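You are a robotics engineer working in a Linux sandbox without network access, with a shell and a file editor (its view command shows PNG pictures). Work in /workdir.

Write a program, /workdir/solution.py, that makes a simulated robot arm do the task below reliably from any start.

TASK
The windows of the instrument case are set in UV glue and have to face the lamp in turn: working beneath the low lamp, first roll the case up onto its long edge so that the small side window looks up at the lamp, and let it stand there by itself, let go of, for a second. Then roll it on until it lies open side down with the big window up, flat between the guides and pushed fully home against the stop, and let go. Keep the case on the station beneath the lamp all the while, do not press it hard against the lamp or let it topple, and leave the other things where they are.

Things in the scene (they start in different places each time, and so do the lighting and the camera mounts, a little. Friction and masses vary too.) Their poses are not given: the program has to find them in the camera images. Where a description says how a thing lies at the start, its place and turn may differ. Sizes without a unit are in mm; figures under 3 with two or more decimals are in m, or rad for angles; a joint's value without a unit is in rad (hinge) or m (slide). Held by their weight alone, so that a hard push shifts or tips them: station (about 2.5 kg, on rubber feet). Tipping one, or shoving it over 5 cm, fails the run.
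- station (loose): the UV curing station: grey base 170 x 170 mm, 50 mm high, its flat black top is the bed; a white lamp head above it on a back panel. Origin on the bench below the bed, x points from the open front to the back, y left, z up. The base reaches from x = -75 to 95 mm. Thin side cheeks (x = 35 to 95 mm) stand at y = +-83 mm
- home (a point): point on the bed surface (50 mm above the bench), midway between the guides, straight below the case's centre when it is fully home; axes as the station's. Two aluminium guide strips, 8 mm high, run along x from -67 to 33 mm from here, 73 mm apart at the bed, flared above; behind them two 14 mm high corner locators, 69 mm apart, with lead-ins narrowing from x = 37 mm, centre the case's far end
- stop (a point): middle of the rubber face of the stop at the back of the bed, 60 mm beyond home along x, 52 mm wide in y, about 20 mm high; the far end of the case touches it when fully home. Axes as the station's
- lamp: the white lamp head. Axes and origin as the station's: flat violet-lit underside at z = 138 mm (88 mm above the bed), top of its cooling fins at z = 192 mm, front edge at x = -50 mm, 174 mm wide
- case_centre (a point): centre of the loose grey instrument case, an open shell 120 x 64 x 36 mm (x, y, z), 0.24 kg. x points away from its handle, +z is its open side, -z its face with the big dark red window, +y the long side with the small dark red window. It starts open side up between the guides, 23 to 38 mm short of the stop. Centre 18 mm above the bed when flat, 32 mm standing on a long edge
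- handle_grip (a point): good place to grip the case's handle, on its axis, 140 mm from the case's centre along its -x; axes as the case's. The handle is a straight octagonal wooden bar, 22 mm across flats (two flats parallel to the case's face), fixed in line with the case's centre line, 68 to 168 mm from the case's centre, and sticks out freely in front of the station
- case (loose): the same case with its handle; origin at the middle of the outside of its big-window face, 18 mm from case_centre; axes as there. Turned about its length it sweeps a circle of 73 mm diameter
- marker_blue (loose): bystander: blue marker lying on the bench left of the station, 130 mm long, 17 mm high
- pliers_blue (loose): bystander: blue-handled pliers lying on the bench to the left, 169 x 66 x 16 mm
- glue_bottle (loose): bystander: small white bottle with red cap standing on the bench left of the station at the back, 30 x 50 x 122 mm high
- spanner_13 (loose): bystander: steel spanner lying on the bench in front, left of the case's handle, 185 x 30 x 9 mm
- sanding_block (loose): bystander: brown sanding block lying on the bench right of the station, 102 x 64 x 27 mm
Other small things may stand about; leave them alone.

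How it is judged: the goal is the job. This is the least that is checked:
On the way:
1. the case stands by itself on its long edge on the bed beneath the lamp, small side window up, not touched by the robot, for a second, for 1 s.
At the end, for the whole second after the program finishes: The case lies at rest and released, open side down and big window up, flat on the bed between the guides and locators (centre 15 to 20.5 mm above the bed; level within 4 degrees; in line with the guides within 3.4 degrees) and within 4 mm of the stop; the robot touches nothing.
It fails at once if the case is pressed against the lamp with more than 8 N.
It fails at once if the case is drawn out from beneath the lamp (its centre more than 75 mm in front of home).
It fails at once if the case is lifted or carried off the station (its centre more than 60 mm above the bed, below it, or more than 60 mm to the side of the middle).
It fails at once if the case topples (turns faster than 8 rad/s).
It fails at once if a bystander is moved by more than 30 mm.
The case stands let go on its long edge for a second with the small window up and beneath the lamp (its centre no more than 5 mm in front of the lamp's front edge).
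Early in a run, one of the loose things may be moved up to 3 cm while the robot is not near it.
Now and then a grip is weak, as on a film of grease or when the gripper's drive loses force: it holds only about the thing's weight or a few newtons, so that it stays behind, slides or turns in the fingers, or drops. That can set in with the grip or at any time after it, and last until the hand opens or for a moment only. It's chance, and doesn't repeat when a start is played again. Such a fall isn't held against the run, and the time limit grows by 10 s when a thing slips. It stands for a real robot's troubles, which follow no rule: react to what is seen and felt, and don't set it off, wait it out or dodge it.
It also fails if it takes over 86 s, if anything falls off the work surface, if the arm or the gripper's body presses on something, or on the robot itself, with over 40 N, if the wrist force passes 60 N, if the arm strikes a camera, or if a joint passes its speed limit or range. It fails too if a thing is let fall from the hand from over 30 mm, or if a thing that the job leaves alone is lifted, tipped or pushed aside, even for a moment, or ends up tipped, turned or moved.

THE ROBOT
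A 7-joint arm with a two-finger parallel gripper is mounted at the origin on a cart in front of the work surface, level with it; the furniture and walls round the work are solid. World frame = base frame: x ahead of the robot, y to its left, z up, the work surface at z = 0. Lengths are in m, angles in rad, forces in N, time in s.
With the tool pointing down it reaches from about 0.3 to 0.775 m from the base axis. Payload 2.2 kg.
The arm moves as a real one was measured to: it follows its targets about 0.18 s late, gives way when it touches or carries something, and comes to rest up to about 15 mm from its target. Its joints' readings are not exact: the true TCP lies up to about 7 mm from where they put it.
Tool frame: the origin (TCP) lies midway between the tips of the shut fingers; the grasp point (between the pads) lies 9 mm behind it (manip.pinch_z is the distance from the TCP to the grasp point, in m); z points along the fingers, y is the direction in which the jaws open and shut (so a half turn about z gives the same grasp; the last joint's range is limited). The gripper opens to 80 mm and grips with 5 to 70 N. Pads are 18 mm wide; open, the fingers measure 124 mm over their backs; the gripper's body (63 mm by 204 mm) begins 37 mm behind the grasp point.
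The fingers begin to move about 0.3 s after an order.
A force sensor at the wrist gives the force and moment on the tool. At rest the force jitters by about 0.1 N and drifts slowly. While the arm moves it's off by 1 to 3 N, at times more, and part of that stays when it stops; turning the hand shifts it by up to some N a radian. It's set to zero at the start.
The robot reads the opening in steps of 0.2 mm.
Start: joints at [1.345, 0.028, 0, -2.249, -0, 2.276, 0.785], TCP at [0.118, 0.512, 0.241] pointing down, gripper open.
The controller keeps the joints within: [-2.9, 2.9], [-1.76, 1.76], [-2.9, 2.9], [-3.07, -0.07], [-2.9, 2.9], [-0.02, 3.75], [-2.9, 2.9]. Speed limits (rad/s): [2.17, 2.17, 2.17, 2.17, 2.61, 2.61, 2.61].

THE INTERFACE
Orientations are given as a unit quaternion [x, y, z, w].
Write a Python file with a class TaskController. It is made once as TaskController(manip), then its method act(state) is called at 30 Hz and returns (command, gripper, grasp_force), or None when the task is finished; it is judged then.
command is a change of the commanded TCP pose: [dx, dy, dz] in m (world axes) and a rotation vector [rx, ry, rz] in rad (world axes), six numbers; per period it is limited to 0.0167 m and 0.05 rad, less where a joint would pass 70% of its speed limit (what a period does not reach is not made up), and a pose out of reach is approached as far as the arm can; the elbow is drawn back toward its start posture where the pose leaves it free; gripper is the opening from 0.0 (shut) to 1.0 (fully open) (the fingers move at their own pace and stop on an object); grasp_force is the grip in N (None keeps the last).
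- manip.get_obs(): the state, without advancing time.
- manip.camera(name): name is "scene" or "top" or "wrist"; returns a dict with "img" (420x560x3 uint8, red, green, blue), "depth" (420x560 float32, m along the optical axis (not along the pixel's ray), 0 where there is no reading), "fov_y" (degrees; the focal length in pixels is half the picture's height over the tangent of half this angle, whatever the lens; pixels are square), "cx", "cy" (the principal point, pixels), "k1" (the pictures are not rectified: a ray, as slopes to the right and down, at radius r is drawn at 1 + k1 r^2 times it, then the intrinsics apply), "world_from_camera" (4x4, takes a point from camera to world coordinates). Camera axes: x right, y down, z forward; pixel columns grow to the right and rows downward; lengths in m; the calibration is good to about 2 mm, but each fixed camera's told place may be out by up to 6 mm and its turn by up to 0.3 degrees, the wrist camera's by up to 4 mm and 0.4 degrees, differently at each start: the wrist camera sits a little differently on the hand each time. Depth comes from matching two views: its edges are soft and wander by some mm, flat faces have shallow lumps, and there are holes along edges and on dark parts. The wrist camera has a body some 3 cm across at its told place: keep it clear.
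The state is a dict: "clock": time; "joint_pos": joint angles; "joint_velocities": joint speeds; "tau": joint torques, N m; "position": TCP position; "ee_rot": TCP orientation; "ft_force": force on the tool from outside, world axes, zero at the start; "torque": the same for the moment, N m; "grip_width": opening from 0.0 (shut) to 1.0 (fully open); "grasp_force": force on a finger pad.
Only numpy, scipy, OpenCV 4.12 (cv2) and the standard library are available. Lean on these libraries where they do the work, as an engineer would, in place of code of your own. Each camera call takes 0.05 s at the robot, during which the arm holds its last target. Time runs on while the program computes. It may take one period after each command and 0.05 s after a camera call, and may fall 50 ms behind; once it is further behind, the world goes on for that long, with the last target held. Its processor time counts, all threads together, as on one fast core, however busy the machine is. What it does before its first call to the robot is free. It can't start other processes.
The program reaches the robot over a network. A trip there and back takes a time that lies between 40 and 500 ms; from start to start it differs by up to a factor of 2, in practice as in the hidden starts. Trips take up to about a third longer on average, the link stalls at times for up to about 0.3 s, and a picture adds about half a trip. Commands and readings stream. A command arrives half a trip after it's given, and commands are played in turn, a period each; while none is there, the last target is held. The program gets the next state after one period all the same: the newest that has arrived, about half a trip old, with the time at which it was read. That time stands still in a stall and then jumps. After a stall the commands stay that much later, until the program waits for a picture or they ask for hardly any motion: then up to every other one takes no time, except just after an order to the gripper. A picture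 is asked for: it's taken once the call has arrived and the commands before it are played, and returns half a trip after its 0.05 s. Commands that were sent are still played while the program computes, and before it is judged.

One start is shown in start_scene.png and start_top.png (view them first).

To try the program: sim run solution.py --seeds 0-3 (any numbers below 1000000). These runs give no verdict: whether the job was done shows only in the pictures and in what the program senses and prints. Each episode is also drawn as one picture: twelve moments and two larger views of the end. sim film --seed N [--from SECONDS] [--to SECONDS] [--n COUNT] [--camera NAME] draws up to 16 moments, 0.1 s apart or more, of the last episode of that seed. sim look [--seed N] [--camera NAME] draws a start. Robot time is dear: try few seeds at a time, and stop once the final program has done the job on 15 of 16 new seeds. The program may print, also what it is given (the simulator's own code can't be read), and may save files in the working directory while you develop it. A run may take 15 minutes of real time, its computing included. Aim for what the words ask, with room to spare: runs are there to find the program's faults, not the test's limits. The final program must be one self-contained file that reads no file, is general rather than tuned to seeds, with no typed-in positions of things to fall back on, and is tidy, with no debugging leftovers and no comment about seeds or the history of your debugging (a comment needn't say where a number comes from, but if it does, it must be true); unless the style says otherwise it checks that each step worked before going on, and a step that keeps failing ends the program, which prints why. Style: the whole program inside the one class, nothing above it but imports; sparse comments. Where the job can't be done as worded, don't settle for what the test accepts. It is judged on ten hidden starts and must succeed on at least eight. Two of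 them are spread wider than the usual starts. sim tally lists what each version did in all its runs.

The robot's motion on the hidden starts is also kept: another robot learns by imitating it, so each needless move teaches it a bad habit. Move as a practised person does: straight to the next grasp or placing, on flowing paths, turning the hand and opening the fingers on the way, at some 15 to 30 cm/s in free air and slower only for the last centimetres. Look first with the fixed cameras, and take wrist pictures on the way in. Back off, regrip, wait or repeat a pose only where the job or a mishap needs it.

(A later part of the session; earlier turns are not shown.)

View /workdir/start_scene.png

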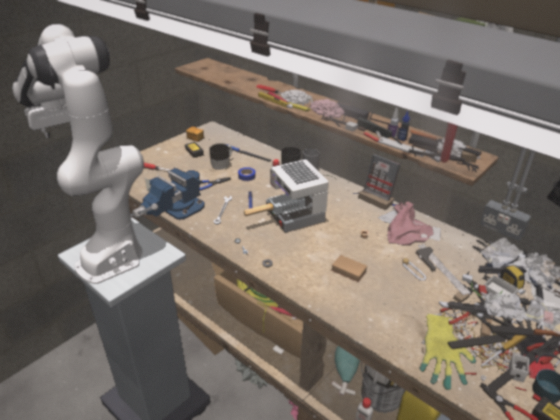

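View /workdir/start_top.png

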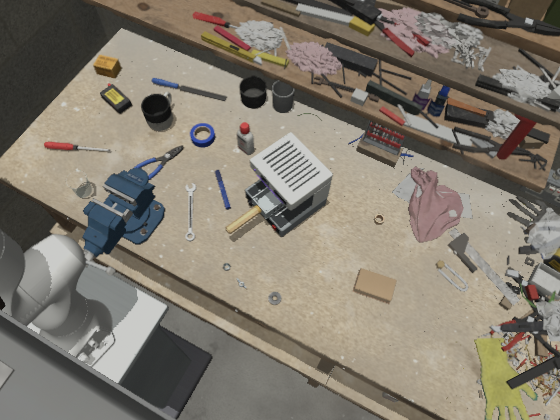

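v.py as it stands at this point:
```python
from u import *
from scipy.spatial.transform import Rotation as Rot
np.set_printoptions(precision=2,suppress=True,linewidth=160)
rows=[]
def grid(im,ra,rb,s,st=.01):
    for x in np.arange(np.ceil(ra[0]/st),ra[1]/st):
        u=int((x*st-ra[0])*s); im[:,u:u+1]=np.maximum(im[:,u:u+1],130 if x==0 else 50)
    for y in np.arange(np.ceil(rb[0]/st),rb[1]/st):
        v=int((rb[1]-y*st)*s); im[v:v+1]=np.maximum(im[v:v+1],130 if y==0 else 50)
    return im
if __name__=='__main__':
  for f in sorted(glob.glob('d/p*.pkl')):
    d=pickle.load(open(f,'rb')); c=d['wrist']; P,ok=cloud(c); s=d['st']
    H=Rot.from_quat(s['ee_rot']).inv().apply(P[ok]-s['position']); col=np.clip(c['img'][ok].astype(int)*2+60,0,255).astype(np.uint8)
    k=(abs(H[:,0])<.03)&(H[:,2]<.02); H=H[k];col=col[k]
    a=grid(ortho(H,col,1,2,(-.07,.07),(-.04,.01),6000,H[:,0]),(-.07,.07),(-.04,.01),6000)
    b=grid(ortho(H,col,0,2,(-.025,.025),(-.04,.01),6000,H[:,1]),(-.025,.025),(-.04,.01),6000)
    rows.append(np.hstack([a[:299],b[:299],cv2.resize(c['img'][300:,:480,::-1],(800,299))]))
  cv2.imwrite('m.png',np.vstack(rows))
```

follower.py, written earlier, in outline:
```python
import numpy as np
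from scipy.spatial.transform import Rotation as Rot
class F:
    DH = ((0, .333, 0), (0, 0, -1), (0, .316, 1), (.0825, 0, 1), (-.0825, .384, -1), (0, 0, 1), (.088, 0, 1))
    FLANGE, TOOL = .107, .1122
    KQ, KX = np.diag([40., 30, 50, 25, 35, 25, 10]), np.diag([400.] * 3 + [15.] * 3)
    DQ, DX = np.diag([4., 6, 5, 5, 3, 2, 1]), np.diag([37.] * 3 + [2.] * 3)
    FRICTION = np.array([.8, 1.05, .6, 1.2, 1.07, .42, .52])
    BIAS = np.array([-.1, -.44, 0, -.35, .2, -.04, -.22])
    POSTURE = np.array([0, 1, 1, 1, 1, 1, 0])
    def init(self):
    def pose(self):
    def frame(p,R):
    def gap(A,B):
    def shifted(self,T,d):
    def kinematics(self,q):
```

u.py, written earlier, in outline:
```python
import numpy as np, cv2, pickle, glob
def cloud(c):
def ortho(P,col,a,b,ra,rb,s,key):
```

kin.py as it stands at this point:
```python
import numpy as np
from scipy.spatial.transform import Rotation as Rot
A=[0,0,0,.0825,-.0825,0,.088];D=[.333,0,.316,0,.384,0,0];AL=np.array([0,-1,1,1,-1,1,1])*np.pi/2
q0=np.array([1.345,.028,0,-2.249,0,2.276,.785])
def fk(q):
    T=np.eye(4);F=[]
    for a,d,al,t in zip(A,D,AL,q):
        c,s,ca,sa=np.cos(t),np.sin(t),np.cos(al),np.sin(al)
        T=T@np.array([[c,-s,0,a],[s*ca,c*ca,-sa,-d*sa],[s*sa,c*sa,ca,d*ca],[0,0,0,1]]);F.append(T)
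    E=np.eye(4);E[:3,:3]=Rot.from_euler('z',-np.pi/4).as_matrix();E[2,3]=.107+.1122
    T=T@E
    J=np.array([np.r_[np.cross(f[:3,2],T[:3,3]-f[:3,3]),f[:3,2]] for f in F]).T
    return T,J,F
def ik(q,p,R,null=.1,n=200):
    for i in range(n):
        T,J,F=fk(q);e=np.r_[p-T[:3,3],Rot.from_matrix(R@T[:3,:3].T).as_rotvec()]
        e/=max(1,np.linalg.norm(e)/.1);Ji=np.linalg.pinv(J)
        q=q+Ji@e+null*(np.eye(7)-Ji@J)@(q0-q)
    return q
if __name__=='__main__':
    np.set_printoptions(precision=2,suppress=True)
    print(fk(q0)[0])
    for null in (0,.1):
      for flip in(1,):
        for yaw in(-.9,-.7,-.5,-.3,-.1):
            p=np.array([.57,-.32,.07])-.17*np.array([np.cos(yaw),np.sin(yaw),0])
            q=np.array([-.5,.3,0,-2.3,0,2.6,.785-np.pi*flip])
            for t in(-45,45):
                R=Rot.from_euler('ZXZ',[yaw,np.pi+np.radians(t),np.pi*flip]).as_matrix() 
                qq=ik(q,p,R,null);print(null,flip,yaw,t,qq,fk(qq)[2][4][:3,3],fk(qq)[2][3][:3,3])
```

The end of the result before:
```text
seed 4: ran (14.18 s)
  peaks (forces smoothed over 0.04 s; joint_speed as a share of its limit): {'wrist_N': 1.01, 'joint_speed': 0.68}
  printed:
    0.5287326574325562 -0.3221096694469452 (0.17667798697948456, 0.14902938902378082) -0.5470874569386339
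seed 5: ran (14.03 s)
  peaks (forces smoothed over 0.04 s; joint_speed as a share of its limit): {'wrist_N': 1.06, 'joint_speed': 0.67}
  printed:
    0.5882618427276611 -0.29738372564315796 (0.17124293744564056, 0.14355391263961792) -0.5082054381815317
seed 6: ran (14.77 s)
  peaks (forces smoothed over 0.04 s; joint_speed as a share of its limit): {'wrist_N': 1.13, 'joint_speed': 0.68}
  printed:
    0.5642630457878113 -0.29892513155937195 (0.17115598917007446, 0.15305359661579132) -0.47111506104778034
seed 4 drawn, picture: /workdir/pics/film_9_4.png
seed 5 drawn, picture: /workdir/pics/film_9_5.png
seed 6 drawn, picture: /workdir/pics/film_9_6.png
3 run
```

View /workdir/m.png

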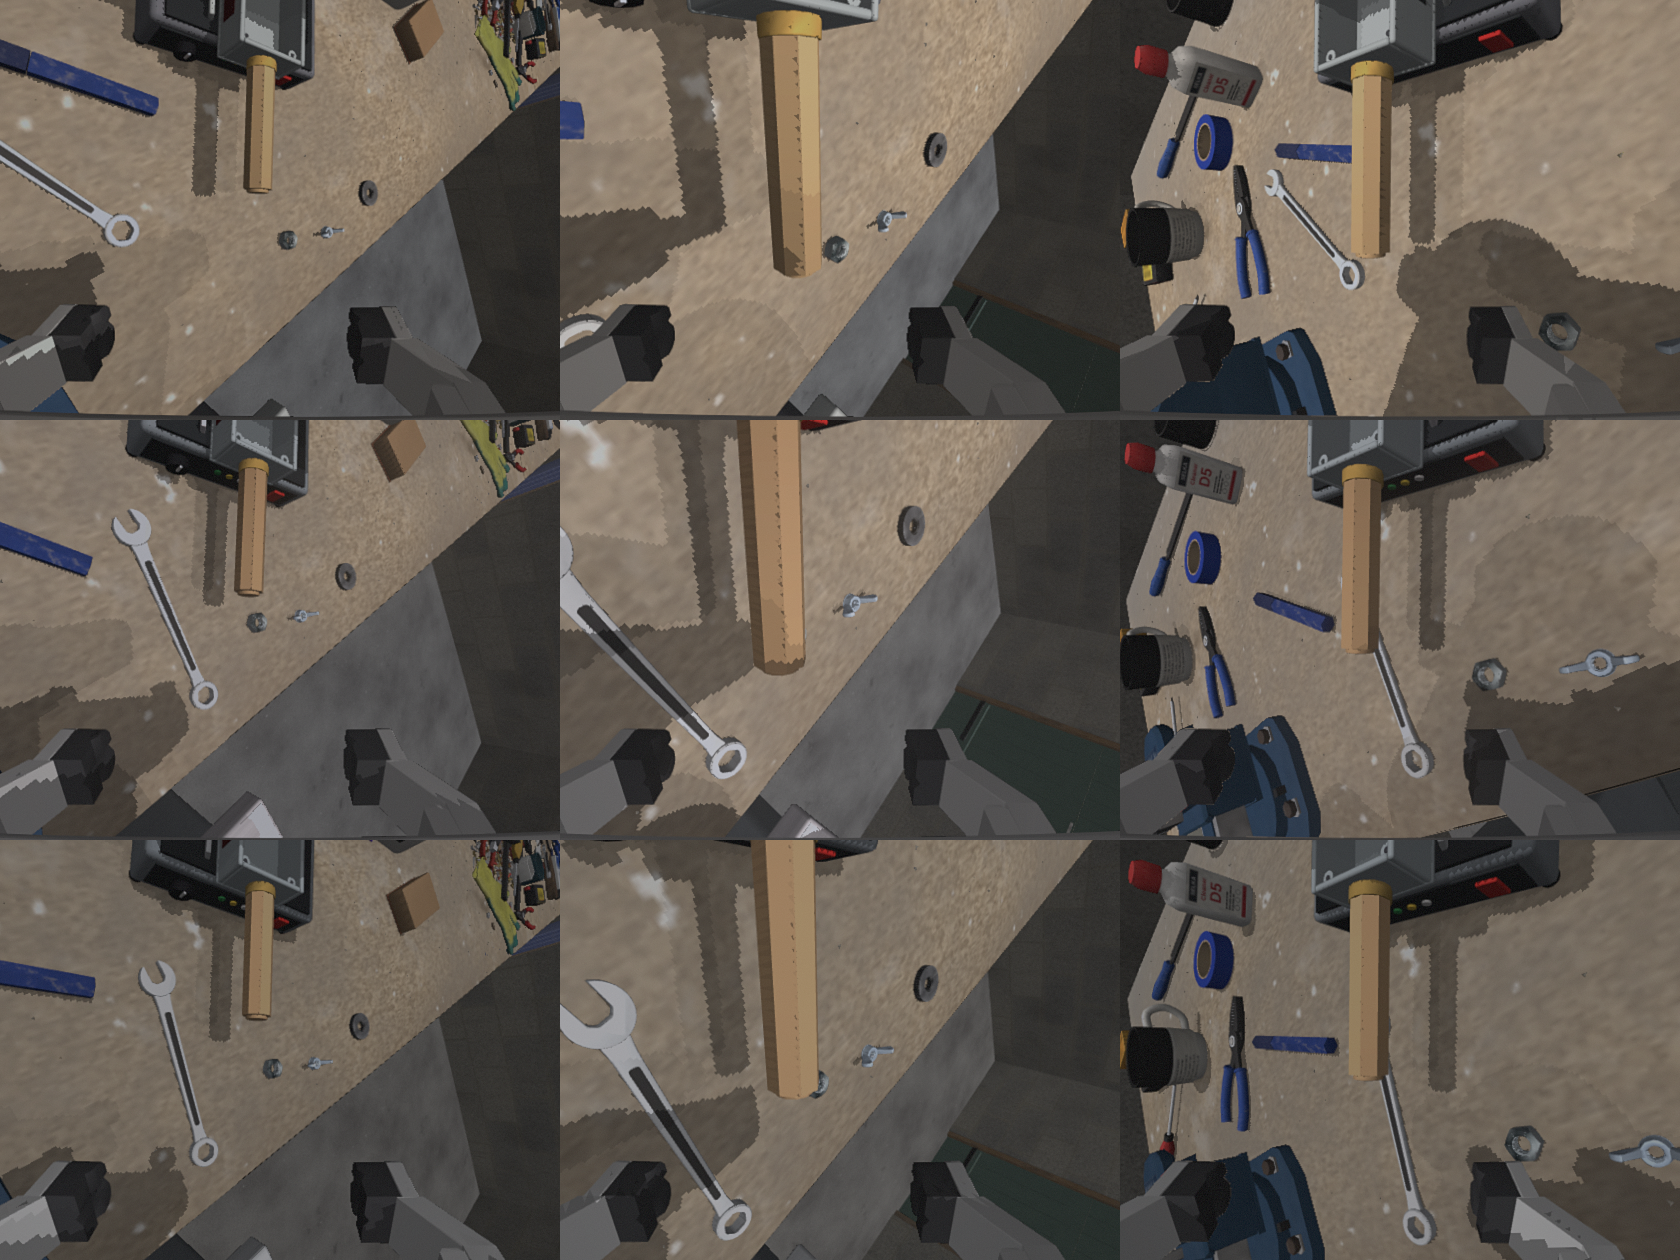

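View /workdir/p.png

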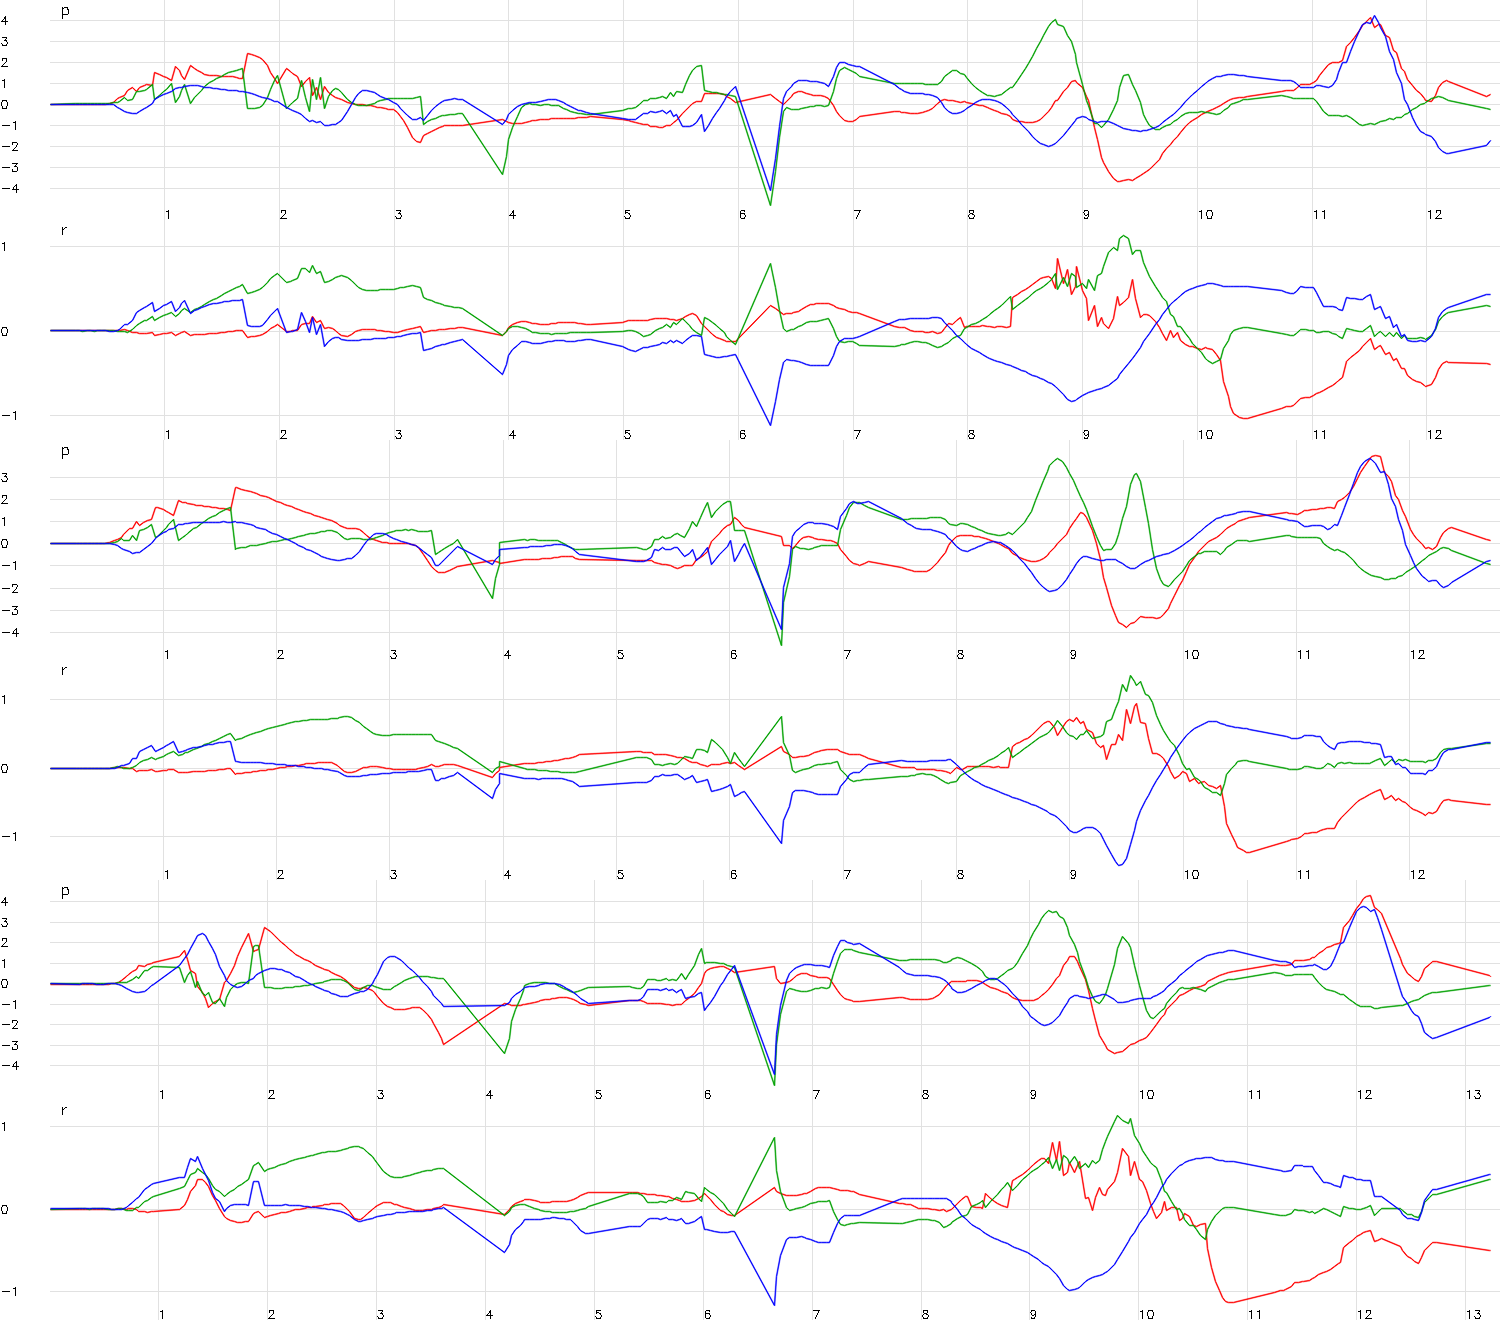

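```bash
cd /workdir; cat > v3.py <<'E'
from v import *
rows=[]
for fn in sorted(glob.glob('d/r*')):
    log,pics=pickle.load(open(fn,'rb'))
    S=pics[1][1]
    w=[(c,s) for n,c,s in pics if n=='wrist']
    c,s=w[1];T=np.eye(4);T[:3,:3]=Rot.from_quat(s['ee_rot']).as_matrix();T[:3,3]=s['position'];H=np.linalg.inv(T)@c['world_from_camera'];print(H[:3,3]*1e3,np.degrees(Rot.from_matrix(H[:3,:3]).as_rotvec()),c['fov_y'],c['cx'],c['cy'])
    for i in (0,5):
        c=w[i][0];P,ok=cloud(c);P=(P[ok]-S[:3,3])@S[:3,:3];col=np.clip(c['img'][ok][:,::-1].astype(int)*1.3+50,0,255).astype(np.uint8)
        k=(abs(P[:,1])<.11)&(P[:,0]>-.22)&(P[:,2]<.11);P=P[k];col=col[k];s=3000
        rx,ry,rz=(-.22,0),(-.1,.1),(-.01,.11)
        k=P[:,2]>.01
        a=grid(ortho(P[k],col[k],0,1,rx,ry,s,P[k,2]),rx,ry,s)
        b=grid(ortho(P,col,0,2,rx,rz,s,-P[:,1]),rx,rz,s);d=grid(ortho(P,col,1,2,ry,rz,s,-P[:,0]),ry,rz,s)
        rows.append(np.hstack([a,np.pad(np.hstack([b,d]),((0,a.shape[0]-b.shape[0]),(0,0),(0,0)))]))
cv2.imwrite('m.png',np.vstack(rows[:3]))
E
python3 v3.py
```

View /workdir/m.png

```text
[ 79.1   16.25 -92.19] [-16.7  -16.71  88.81] 62.89562968105236 275.35133320891094 211.21828317506584
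[ 78.87  16.23 -92.07] [-16.75 -16.8   88.88] 62.89562968105236 275.35133320891094 211.21828317506584
[ 78.84  16.21 -92.06] [-16.75 -16.8   88.89] 62.89562968105236 275.35133320891094 211.21828317506584
```

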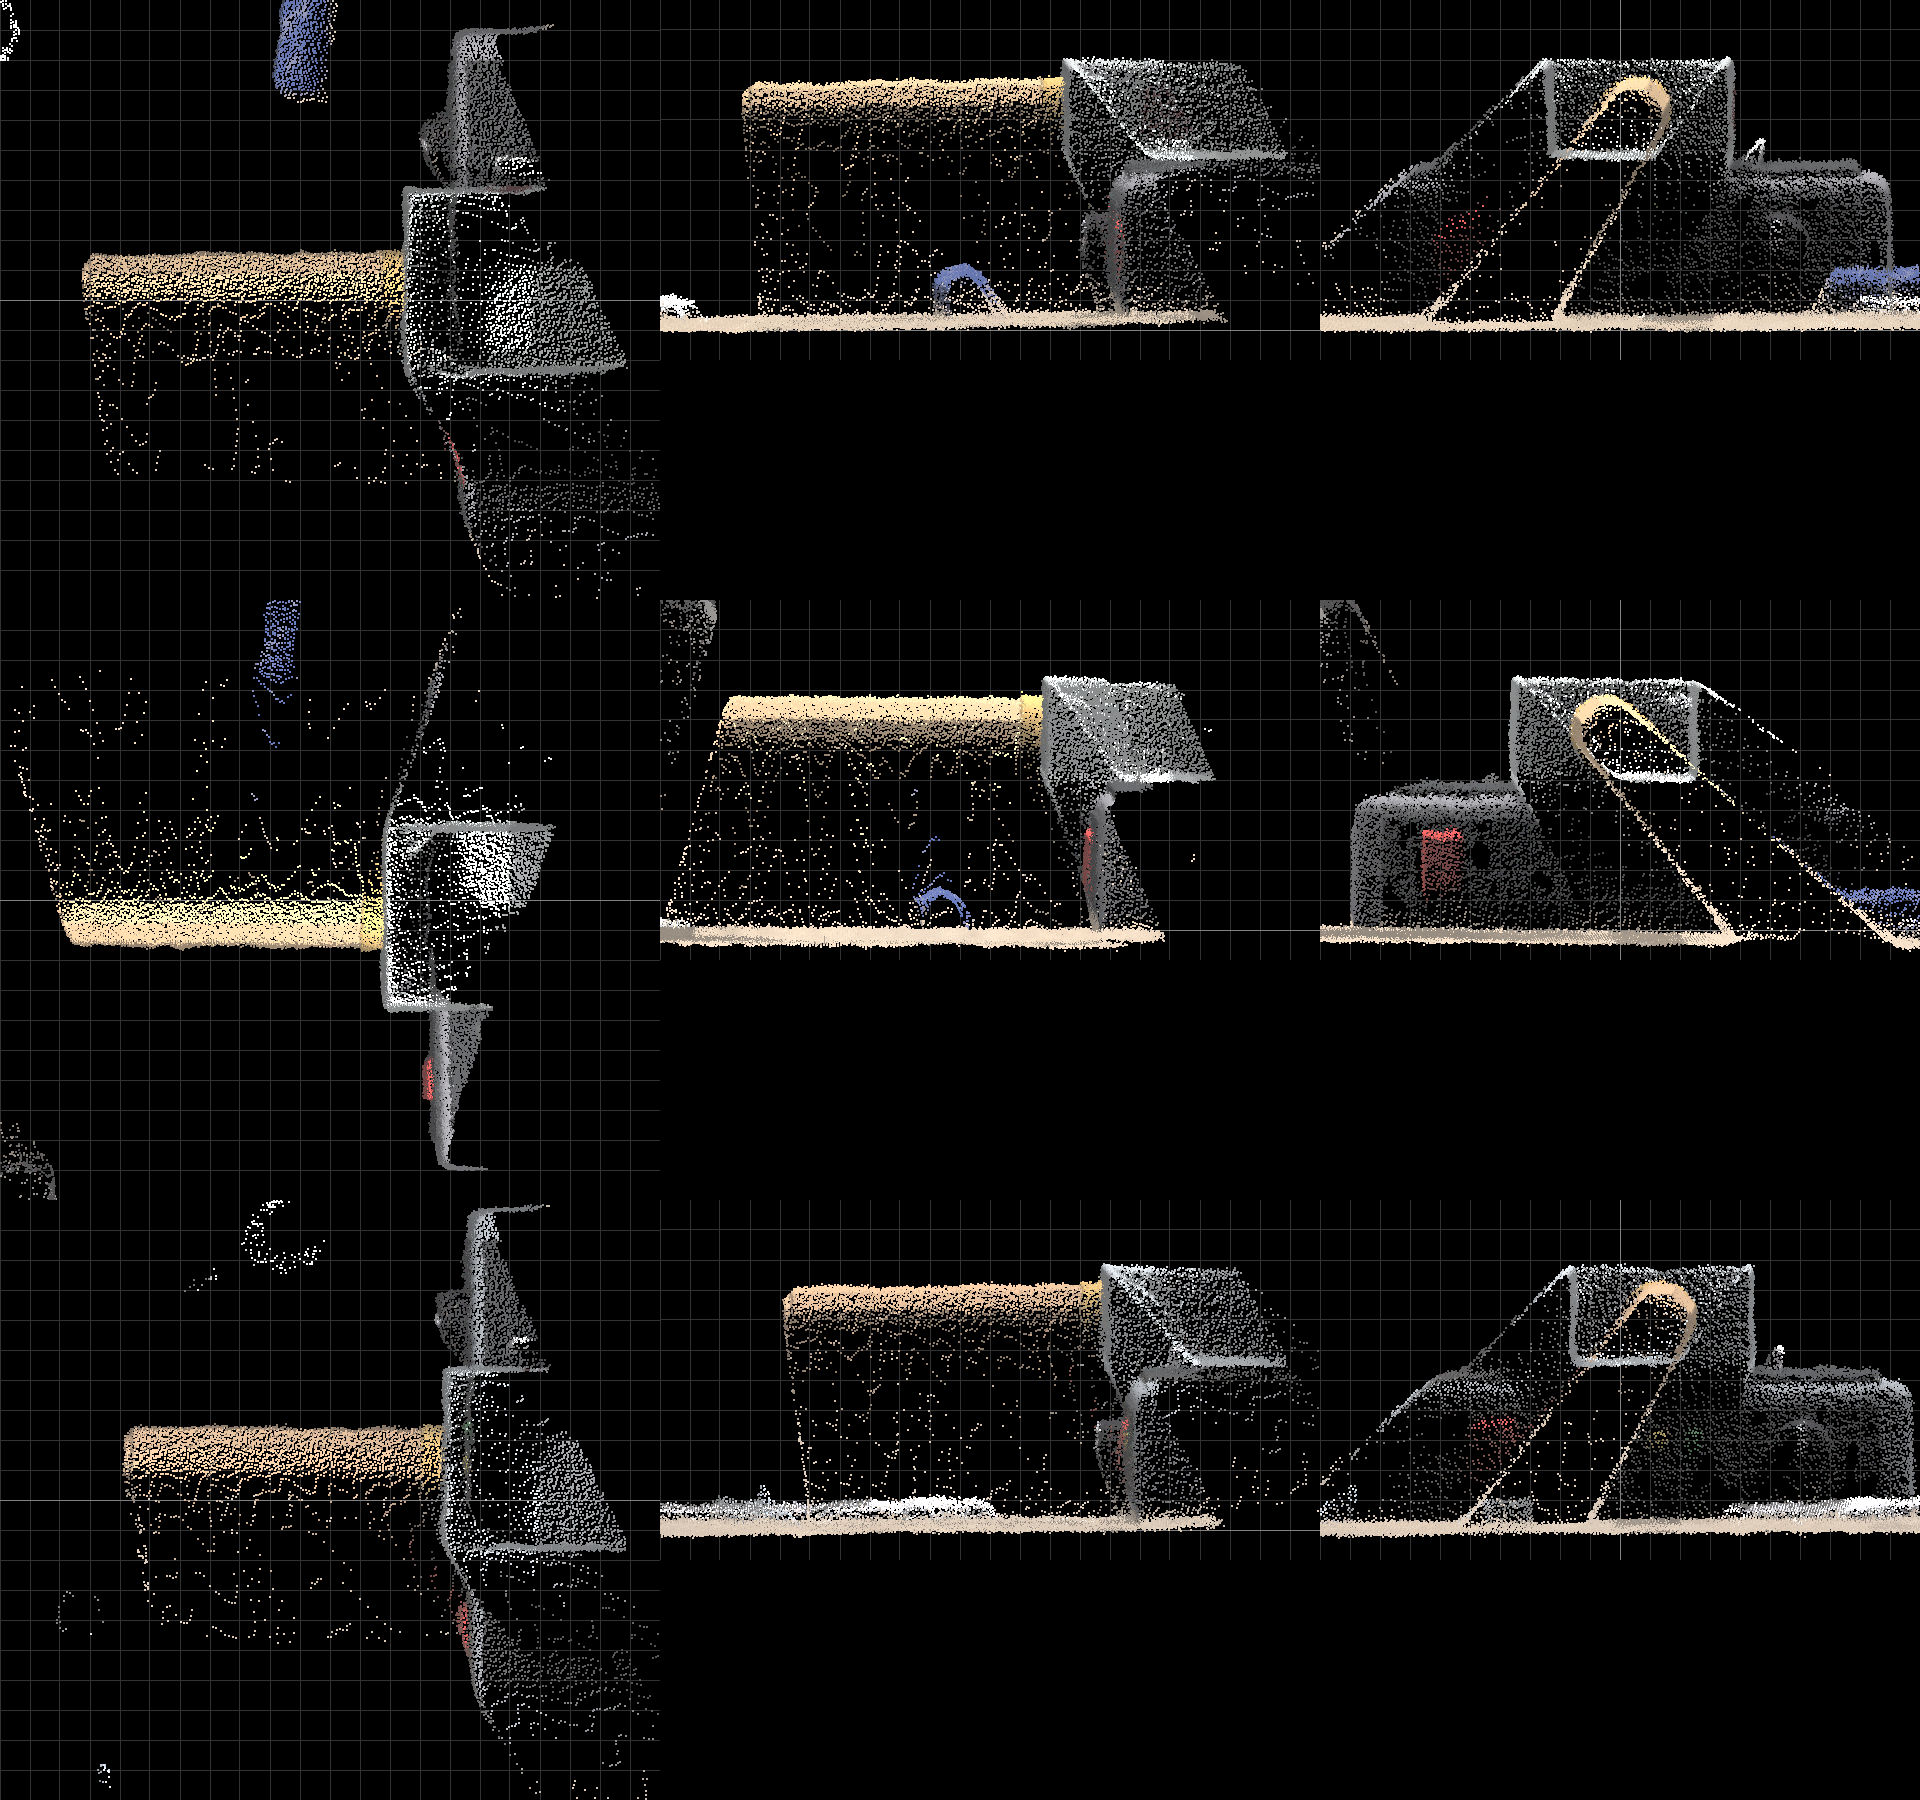

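```bash
cd /workdir; cat > percep.py <<'E'
import cv2
import numpy as np
from scipy.optimize import least_squares
from scipy.spatial.transform import Rotation as Rot
from follower import F
class P(F):
    mount=np.zeros(3)
    rays={}
    BED=.05
    @staticmethod
    def local(T, points):
        return (points - T[:3, 3]) @ T[:3, :3]
    def place(self, x=0., y=0., z=0., roll=0., pitch=0., yaw=0.):
        return self.frame((x, y, z), Rot.from_euler("xyz", (roll, pitch, yaw)).as_matrix())
    def cloud(self, name, shot):
        depth = shot["depth"]
        focal = depth.shape[0] / 2 / np.tan(np.radians(shot["fov_y"]) / 2)
        if name not in self.rays:
            drawn = (np.indices(depth.shape)[::-1].transpose(1, 2, 0) - (shot["cx"], shot["cy"])) / focal
            ray = drawn
            for _ in range(3):
                ray = drawn / (1 + shot["k1"] * (ray ** 2).sum(-1, keepdims=True))
            self.rays[name] = np.dstack([ray, np.ones(depth.shape)]).astype(np.float32)
        spread = cv2.morphologyEx(depth, cv2.MORPH_GRADIENT, np.ones((3, 3), np.uint8))
        solid = (depth > 0) & (spread < 9 * depth / focal)
        return cv2.transform(self.rays[name] * depth[..., None], shot["world_from_camera"][:3]), solid
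    def calibrate(self, points, hand):
        x, y, z = self.local(hand, points).T
        near = (abs(x) < .02) & (abs(z + .012) < .013) & (abs(abs(y) - .045) < .015)
        pads = [near & (side * y > 0) for side in (1, -1)]
        dy = np.mean([np.percentile(y[pad], q) for pad, q in zip(pads, (2, 98))])
        pad = near & (abs(abs(y - dy) - .043) < .002)
        return np.array([.009 - np.percentile(x[pad], 85), -dy, -.0178 - np.percentile(z[pad], 15)])
    @staticmethod
    def box(points, centre, half, radius):
        d = np.abs(points - centre) - half + radius
        return np.sqrt((np.maximum(d, 0) ** 2).sum(1)) + np.minimum(d.max(1), 0) - radius
    def off_station(self, p):
        base = self.box(p, (.01, 0, -.05), np.array([.085, .085, .099]), .005)
        lamp = self.box(p, (.0225, 0, .165), np.array([.0725, .087, .027]), .005)
        return np.minimum(base, lamp)
    def off_case(self, p):
        shell = np.abs(self.box(p, 0, np.array([.06, .032, .018]), .002) + .00125) - .00125
        y, z = np.abs(p[:, 1]), np.abs(p[:, 2])
        bar = np.maximum(np.maximum(y, z), (y + z) * .7071) - .011
        return np.minimum(shell, np.maximum(bar, np.abs(p[:, 0] + .114) - .054))
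    def fit(self, distance, points, T, slack, scales):
        free = np.flatnonzero(slack)
        points = self.local(T, points[::max(1, len(points) // 1200)])
        def moved(v):
            d = np.zeros(6)
            d[free] = v * np.take(slack, free)
            return self.frame(d[:3], cv2.Rodrigues(d[3:])[0])
        v = np.zeros(len(free))
        for scale in scales:
            v = least_squares(lambda v: np.r_[distance(self.local(moved(v), points)) / scale, v], v,
                              loss="cauchy", ftol=2e-3, max_nfev=12).x
        return T @ moved(v), np.mean(np.abs(distance(self.local(moved(v), points))) < .002)
    def find_station(self, points, S):
        x, y, z = self.local(S, points).T
        bench = points[(abs(z) < .015) & (abs(x + .1) < .1) & (abs(y) < .2)]
        S, _ = self.fit(lambda p: p[:, 2], bench, S, (0, 0, .02, .05, .05, 0), (.002,))
        for scales, margin in (((.01,), .05), ((.004, .001), .012)):
            p = self.local(S, points)
            x, y, z = p.T
            keep = (z > .02) & (self.off_station(p) < margin) & ((abs(z - .095) > .04) | (abs(y) > .06) ) & ((z<.04)|(z>.06)|(abs(y)>.05))
            S, share = self.fit(self.off_station, points[keep], S, (.03, .03, 0, 0, 0, .15), scales)
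        return S, share
    def find_case(self, points, S):
        p = self.local(S, points)
        x, y, z = p.T
        keep = (abs(y) < .07) & (z > .06) & (z < .13) & (x > -.26) & (x < .03)
        bar = p[keep & (x < np.percentile(x[keep], .2) + .08)]
        end, side, top = np.percentile(bar[:, 0], .5), np.median(bar[:, 1]), np.percentile(bar[:, 2], 90)
        best = max((self.fit(self.off_case, points[keep], S @ self.place(end + .168, side, top - .011, roll),
                             (.01, .01, .01, .3, .05, .1), (.004,)) for roll in (0, np.pi / 2)), key=lambda f: f[1])
        C, share = self.fit(self.off_case, points[keep], best[0], (.01, .01, .01, .3, .05, .1), (.001,))
        return C, share
E
cat > tp.py <<'E'
import os;os.environ['OMP_NUM_THREADS']='1';os.environ['OPENBLAS_NUM_THREADS']='1'
from u import *
from percep import *
import time
np.set_printoptions(precision=1,suppress=True,linewidth=200)
f=P()
def six(T): return np.r_[T[:3,3]*1e3,np.degrees(Rot.from_matrix(T[:3,:3]).as_euler('xyz'))]
for fn in sorted(glob.glob('d/r*')):
    log,pics=pickle.load(open(fn,'rb'));S0=pics[1][1]
    w=[(c,s) for n,c,s in pics if n=='wrist']
    f.state=w[1][1];HC=np.linalg.inv(f.pose())@w[1][0]['world_from_camera']
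    for i,(c,s) in enumerate(w):
        t=time.time();p,ok=f.cloud('wrist',c);hand=c['world_from_camera']@np.linalg.inv(HC)
        m=f.calibrate(p[ok],hand);pts=p[::2,::2][ok[::2,::2]]
        l=f.local(hand,pts);pts=pts[(l[:,2]>.006)|(abs(l[:,1])<.03)|(abs(l[:,0])>.03)]+hand[:3,:3]@m
        t1=time.time()
        if i in(0,1,5): S,sh=f.find_station(pts,S0)
        t2=time.time();C,sc=f.find_case(pts,S)
        print(i,m*1e3,'S',six(np.linalg.inv(S0)@S),round(sh,2),'C',six(np.linalg.inv(S)@C),round(sc,2),six(np.linalg.inv(S0)@C@f.place(-.15))[:3],np.array([t1-t,t2-t1,time.time()-t2])*1e3)
E
python3 tp.py
```

```text
0 [-2.5 -0.9 -1.9] S [ 4.6  7.   5.1  0.4 -0.9  1.4] 0.74 C [-31.5   1.4  68.3   2.5   0.   -0.5] 0.99 [-177.8    4.8   70.7] [108.8 114.9 140.2]
1 [-2.3 -0.9 -1.8] S [ 4.7  7.   5.1  0.4 -0.9  1.4] 0.73 C [-31.6   1.5  67.5  -0.1   0.4  -0.4] 0.99 [-177.9    4.6   70.8] [ 50.6 120.3 124.2]
2 [-2.4 -0.9 -1.8] S [ 4.7  7.   5.1  0.4 -0.9  1.4] 0.73 C [-31.7  -2.3  68.4   0.8  -0.2  -0.8] 0.99 [-178.     2.    70.1] [ 65.    0.  143.9]
3 [-2.3 -0.8 -1.8] S [ 4.7  7.   5.1  0.4 -0.9  1.4] 0.73 C [-31.5  -3.   68.4   1.3  -0.2  -0.9] 0.96 [-177.7    1.5   70.1] [ 45.3   0.  120.5]
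4 [-2.3 -0.8 -1.7] S [ 4.7  7.   5.1  0.4 -0.9  1.4] 0.73 C [-37.2 -10.2  62.6  -2.5   1.   -1.7] 0.95 [-183.2   -3.7   67.4] [ 43.2   0.  156.8]
5 [-2.3 -0.8 -1.8] S [-5.2 -1.7 -2.3 -0.8  0.5  2.4] 0.76 C [-30.4  -3.1  68.    0.8   0.1  -3.1] 0.99 [-184.8   -3.1   67.3] [ 47.1  97.5 137.1]
0 [-0.2 -0.1 -2.5] S [10.2 12.2  4.5  0.4 -0.5 -0.6] 0.75 C [-22.6   3.3  67.9  -2.   -0.    1. ] 0.99 [-163.    14.2   71. ] [ 57.8  97.8 122.5]
1 [-0.1 -0.  -2.4] S [10.3 12.8  4.4  0.4 -0.4 -0.4] 0.7 C [-23.3   2.8  67.5  -2.    0.1   0.9] 0.99 [-163.5   13.9   70.9] [ 58.3 106.8 118.6]
2 [-0.1  0.  -2.5] S [10.3 12.8  4.4  0.4 -0.4 -0.4] 0.7 C [-17.8  -3.   67.2   1.   -0.1  -0. ] 1.0 [-158.    10.7   70.1] [56.   0.  82.4]
3 [-0.1 -0.1 -2.5] S [10.3 12.8  4.4  0.4 -0.4 -0.4] 0.7 C [-17.7  -3.7  67.3   0.6  -0.2  -0.2] 1.0 [-158.    10.3   69.8] [42.2  0.  74.3]
4 [-0.3  0.  -2.5] S [10.3 12.8  4.4  0.4 -0.4 -0.4] 0.7 C [-28.5 -10.5  63.3  -1.5   0.5  -0.4] 1.0 [-168.7    4.3   67.6] [ 50.9   0.  122.6]
5 [-0.1 -0.1 -2.5] S [ 1.5  4.9 -1.3 -0.8  0.3  1.6] 0.77 C [-21.8  -4.7  67.2  -0.1   0.2  -3.3] 0.99 [-169.8    5.1   67.5] [ 52.7  93.9 222.5]
0 [ 0.5 -1.2  3.2] S [ 6.2  6.1  3.5  0.4 -0.4 -1.2] 0.71 C [-19.1   4.4  67.8  -2.7   0.1   2.6] 0.98 [-163.2    6.7   70.3] [ 48.5  99.1 124.1]
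1 [ 0.5 -1.1  3.2] S [ 6.   6.3  3.8  0.4 -0.5 -1.4] 0.72 C [-18.5   3.8  67.6  -2.7   0.1   2.7] 0.98 [-162.9    6.4   70.4] [ 51.3 103.2 101.2]
2 [ 0.6 -1.1  3.2] S [ 6.   6.3  3.8  0.4 -0.5 -1.4] 0.72 C [-14.4  -2.4  68.1  -0.3  -0.2   1.4] 1.0 [-159.     3.7   70. ] [ 42.4   0.  104.1]
3 [ 0.6 -1.2  3.3] S [ 6.   6.3  3.8  0.4 -0.5 -1.4] 0.72 C [-13.9  -2.7  68.   -0.6  -0.2   1.5] 1.0 [-158.6    3.2   69.9] [ 42.9   0.  103.3]
4 [ 0.5 -1.1  3.2] S [ 6.   6.3  3.8  0.4 -0.5 -1.4] 0.72 C [-23.9  -9.8  63.9  -1.9   0.5   0.9] 1.0 [-168.7   -2.4   67.4] [ 50.3   0.  120.9]
5 [ 0.5 -1.   3.2] S [-2.6 -1.4 -2.1 -0.8  0.4 -0.1] 0.75 C [-17.7  -3.3  68.4   1.7  -0.1  -0.7] 0.99 [-169.7   -1.7   67.3] [ 37.6  88.9 148.9]
```

```bash
cd /workdir; cat > ba.py <<'E'
import os;os.environ['OMP_NUM_THREADS']='1';os.environ['OPENBLAS_NUM_THREADS']='1'
from u import *
from percep import *
from kin import fk,ik
np.set_printoptions(precision=2,suppress=True,linewidth=200)
f=P();inv=np.linalg.inv
def six(T): return np.r_[T[:3,3]*1e3,np.degrees(Rot.from_matrix(T[:3,:3]).as_euler('xyz'))]
HC=f.frame(np.array([78.95,16.3,-92.17])/1e3,Rot.from_rotvec([-.2925,-.2925,1.551]).as_matrix())
M=[];EP=[]
for e,fn in enumerate(sorted(glob.glob('d/[qr]*'))):
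    log,pics=pickle.load(open(fn,'rb'))
    if fn[2]=='r':S0=pics[1][1]
    else: x,y,a=[(.5686,-.3389,-.427),(.5816,-.2947,-.556)][e];S0=f.place(x,y,0,0,0,a)@f.place(-.022)
    w=[(c,s) for n,c,s in pics if n=='wrist']
    for i,(c,s) in enumerate(w):
        if fn[2]=='r' and i in(0,2):continue
        p,ok=f.cloud('wrist',c);W=c['world_from_camera'];hand=W@inv(HC)
        m=f.calibrate(p[ok],hand);pts=p[::2,::2][ok[::2,::2]]
        l=f.local(hand,pts);pts=pts[(l[:,2]>.006)|(abs(l[:,1])<.03)|(abs(l[:,0])>.03)]
        C,sc=f.find_case(pts,S0)
        x,y,z=f.local(S0,pts).T
        B,sb=f.fit(lambda p:p[:,2],pts[(abs(z)<.015)&(abs(x+.15)<.12)&(abs(y)<.25)],S0@f.place(-.15),(0,0,.02,.05,.05,0),(.002,.001))
        q=ik(s['joint_pos'],hand[:3,3],hand[:3,:3],0,3)
        face=(f.local(C,pts)[:,0]>-.062)&(abs(f.off_case(f.local(C,pts)))<.002)
        M.append((e,q,inv(W)@C,inv(W)@B,m,face.sum()>300));print(e,i,m*1e3,six(inv(S0)@C@f.place(-.15)),six(inv(S0)@B)[2:5],face.sum())
    EP.append(C)
pickle.dump((M,EP),open('ba.pkl','wb'))
E
cat > ba2.py <<'E'
exec(open('ba.py').read().split('M=[]')[0])
M,EP=pickle.load(open('ba.pkl','rb'));n=len(EP)
def solve(per):
    def res(x):
        g=x[:12];e_=x[12:].reshape(n,19);r=[g[:7]/.02,g[7:10]/.003,g[10:11]/.02,g[11:]/.003,(e_[:,:3]/.004).ravel(),(e_[:,3:6]/.004).ravel(),(e_[:,12:]/per).ravel()];o=[]
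        for e,q,C,B,m,face in M:
            H=fk(q+g[:7]+e_[e,12:])[0];cam=f.shifted(HC,e_[e,:6]);W=H@cam
            def sc(T): T=T.copy();T[:3,3]*=1+g[10];T[2,3]+=g[11];return T
            d=inv(f.shifted(EP[e],e_[e,6:12])@f.place(-.12))@W@sc(C)@f.place(-.12);d=six(d)
            b=W@sc(B)
            pad=inv(HC)@np.r_[np.array([.009,0,-.0178])-m,1]
            pad[:3]*=1+g[10];pad[2]+=g[11]
            pm=(cam@pad)[:3]-np.array([.009,0,-.0178])-g[7:10]
            o.append(np.r_[d/[.7 if face else 5,.5,.5,3,.3,.3],b[2,3]/.0007,b[:2,2]/.003,pm/.0004])
        return np.concatenate(o+r)
    s=least_squares(res,np.zeros(12+19*n),loss='soft_l1',x_scale=.005,max_nfev=20)
    print(per,s.cost,'dq mrad',s.x[:7]*1e3,'pad',s.x[7:10]*1e3,'scale,bias',s.x[10:12]*1e3);print('sd',np.sqrt(np.diag(inv(s.jac.T@s.jac)))[:12]*1e3)
    print(s.x[12:].reshape(n,19)[:,np.r_[:6,12:19]]*1e3);print(s.fun[:12*len(M)].reshape(-1,12).std(0))
solve(1e-4);solve(.005)
E
python3 ba.py; time python3 ba2.py
```

```text
0 0 [2.39 2.64 0.91] [-157.3    -6.17   70.46   -1.77   -0.65    2.4 ] [ 1.84 -0.18 -0.91] 494
0 1 [2.23 2.67 0.82] [-158.24   -4.61   69.1     1.4    -0.79    1.96] [ 0.63 -0.05 -0.8 ] 411
0 2 [2.37 2.72 0.83] [-160.13   -4.12   68.61    1.42   -0.83    1.89] [ 0.25  0.02 -0.73] 295
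0 3 [2.32 2.62 0.85] [-161.03   -7.03   71.48    0.36   -0.8     1.42] [ 3.02 -0.61 -0.56] 678
0 4 [2.24 2.68 0.89] [-166.31  -11.5    70.31   -0.94    0.01    1.41] [ 1.68 -1.02  0.24] 158
0 5 [2.33 2.64 0.84] [-166.84  -10.9    69.58   -3.08    0.3     1.18] [ 0.77 -1.06  0.37] 480
1 0 [ 3.87 -0.39 -0.38] [-166.17   -1.06   71.37   -2.     -2.05    1.46] [ 3.32 -0.39 -1.26] 875
1 1 [ 3.83 -0.31 -0.35] [-169.35    1.26   70.76   -2.67   -1.4     0.33] [ 2.51 -0.28 -1.17] 1131
1 2 [ 3.75 -0.42 -0.34] [-171.25    1.92   70.32   -0.8    -1.21    0.2 ] [ 2.06 -0.26 -1.05] 1233
1 3 [ 3.86 -0.32 -0.31] [-173.23    0.61   70.02    0.19   -0.94   -1.41] [ 1.76 -0.67 -0.81] 1576
1 4 [ 3.96 -0.27 -0.31] [-177.3    -2.82   67.49   -2.32   -0.02   -1.09] [-1.29 -1.23  0.11] 945
1 5 [ 3.97 -0.49 -0.33] [-177.94   -2.27   66.27   -1.14    0.04   -1.03] [-2.45 -1.27  0.23] 1509
2 1 [-2.11 -0.9  -1.76] [-176.38    2.87   70.91   -0.07   -0.34    2.16] [ 2.72  0.35 -0.86] 1084
2 3 [-2.03 -0.83 -1.7 ] [-175.46   -0.34   69.49    0.97   -1.05    0.51] [ 1.48 -0.04 -1.05] 688
2 4 [-2.1  -0.84 -1.67] [-180.39   -2.91   65.53   -0.55   -0.11   -0.39] [-2.79 -1.08  0.19] 1354
2 5 [-2.06 -0.78 -1.72] [-182.08   -3.07   66.03   -0.72    0.56   -0.99] [-2.42 -0.83  0.44] 1691
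3 1 [-0.22 -0.18 -2.38] [-162.37   12.56   69.23   -0.78   -0.18    0.55] [ 1.36  0.36 -0.47] 784
3 3 [-0.23 -0.21 -2.4 ] [-157.86    8.47   68.11    0.93   -0.65   -0.57] [ 0.34  0.19 -0.61] 0
3 4 [-0.38 -0.13 -2.44] [-168.43    6.07   65.75   -1.36    0.04   -0.86] [-2.07 -0.94  0.1 ] 297
3 5 [-0.24 -0.25 -2.41] [-168.79    6.43   65.68   -0.24    0.44   -1.66] [-2.19 -0.81  0.3 ] 1299
4 1 [ 0.38 -1.3   3.26] [-164.53    7.4    72.82   -0.97   -1.3     0.51] [ 5.15  0.39 -0.51] 950
4 3 [ 0.47 -1.32  3.34] [-159.19    4.66   73.     -0.24   -0.69    0.09] [ 4.9   0.18 -0.7 ] 0
4 4 [ 0.34 -1.23  3.32] [-169.27   -5.45   68.95   -1.9    -0.01   -0.28] [ 0.67 -0.92  0.25] 277
4 5 [ 0.38 -1.19  3.23] [-171.28   -4.28   68.83   -0.43    0.45   -0.77] [ 0.39 -0.78  0.41] 1276
0.0001 42.7027554243944 dq mrad [  0.     5.13   3.38   6.38  18.38 -11.23  -8.98] pad [-2.29  0.14  0.79] scale,bias [1.98 0.75]
sd [19.99  1.42  1.73  2.36  1.09  0.7   2.29  0.86  0.21  0.37  2.38  1.77]
[[ 0.55  2.85  0.9  -0.68 -1.78  0.86  0.   -0.   -0.    0.   -0.   -0.    0.  ]
 [ 2.41 -0.14 -0.06  3.09 -4.96 -2.71  0.   -0.02 -0.    0.02  0.    0.   -0.  ]
 [-3.56 -0.84 -1.47  0.37 -4.28 -2.39 -0.    0.    0.    0.   -0.    0.   -0.  ]
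 [-2.    0.08 -2.09 -1.39 -3.18  3.15 -0.    0.01  0.   -0.02 -0.   -0.01  0.  ]
 [-1.36 -1.16  3.36 -1.65 -1.84  0.58 -0.    0.   -0.   -0.    0.    0.    0.  ]]
[0.71 0.38 0.22 0.33 0.82 1.99 0.37 0.24 0.18 0.16 0.14 0.23]
0.005 38.62812816933045 dq mrad [  0.01   4.91   3.52   6.09  17.91 -11.17  -8.88] pad [-1.6   0.15  0.69] scale,bias [3.31 0.44]
sd [19.99  2.64  2.88  3.31  2.51  2.34  3.11  1.02  0.22  0.38  2.58  1.77]
[[ 1.26  2.86  1.02 -0.41 -2.07  0.21  0.   -0.27  0.27  0.16 -0.25 -0.1   0.56]
 [ 3.16 -0.01  0.22  2.61 -6.28 -1.13  0.    0.28 -0.51  1.98  0.91 -0.49 -1.61]
 [-2.9  -0.68 -1.32  1.   -4.75 -1.   -0.    0.53  0.87  0.64 -0.94 -0.12 -1.9 ]
 [-1.46 -0.   -2.33 -1.18 -0.68  1.27  0.   -0.49  0.32 -2.52  0.14  0.11  2.03]
 [-0.71 -1.16  3.41 -1.96 -1.47  0.26 -0.    0.25 -0.74 -0.03  0.99 -0.01  0.36]]
[0.61 0.3  0.21 0.33 0.8  1.98 0.15 0.24 0.16 0.15 0.15 0.09]

real	1m56.270s
user	1m55.796s
sys	0m0.294s
```

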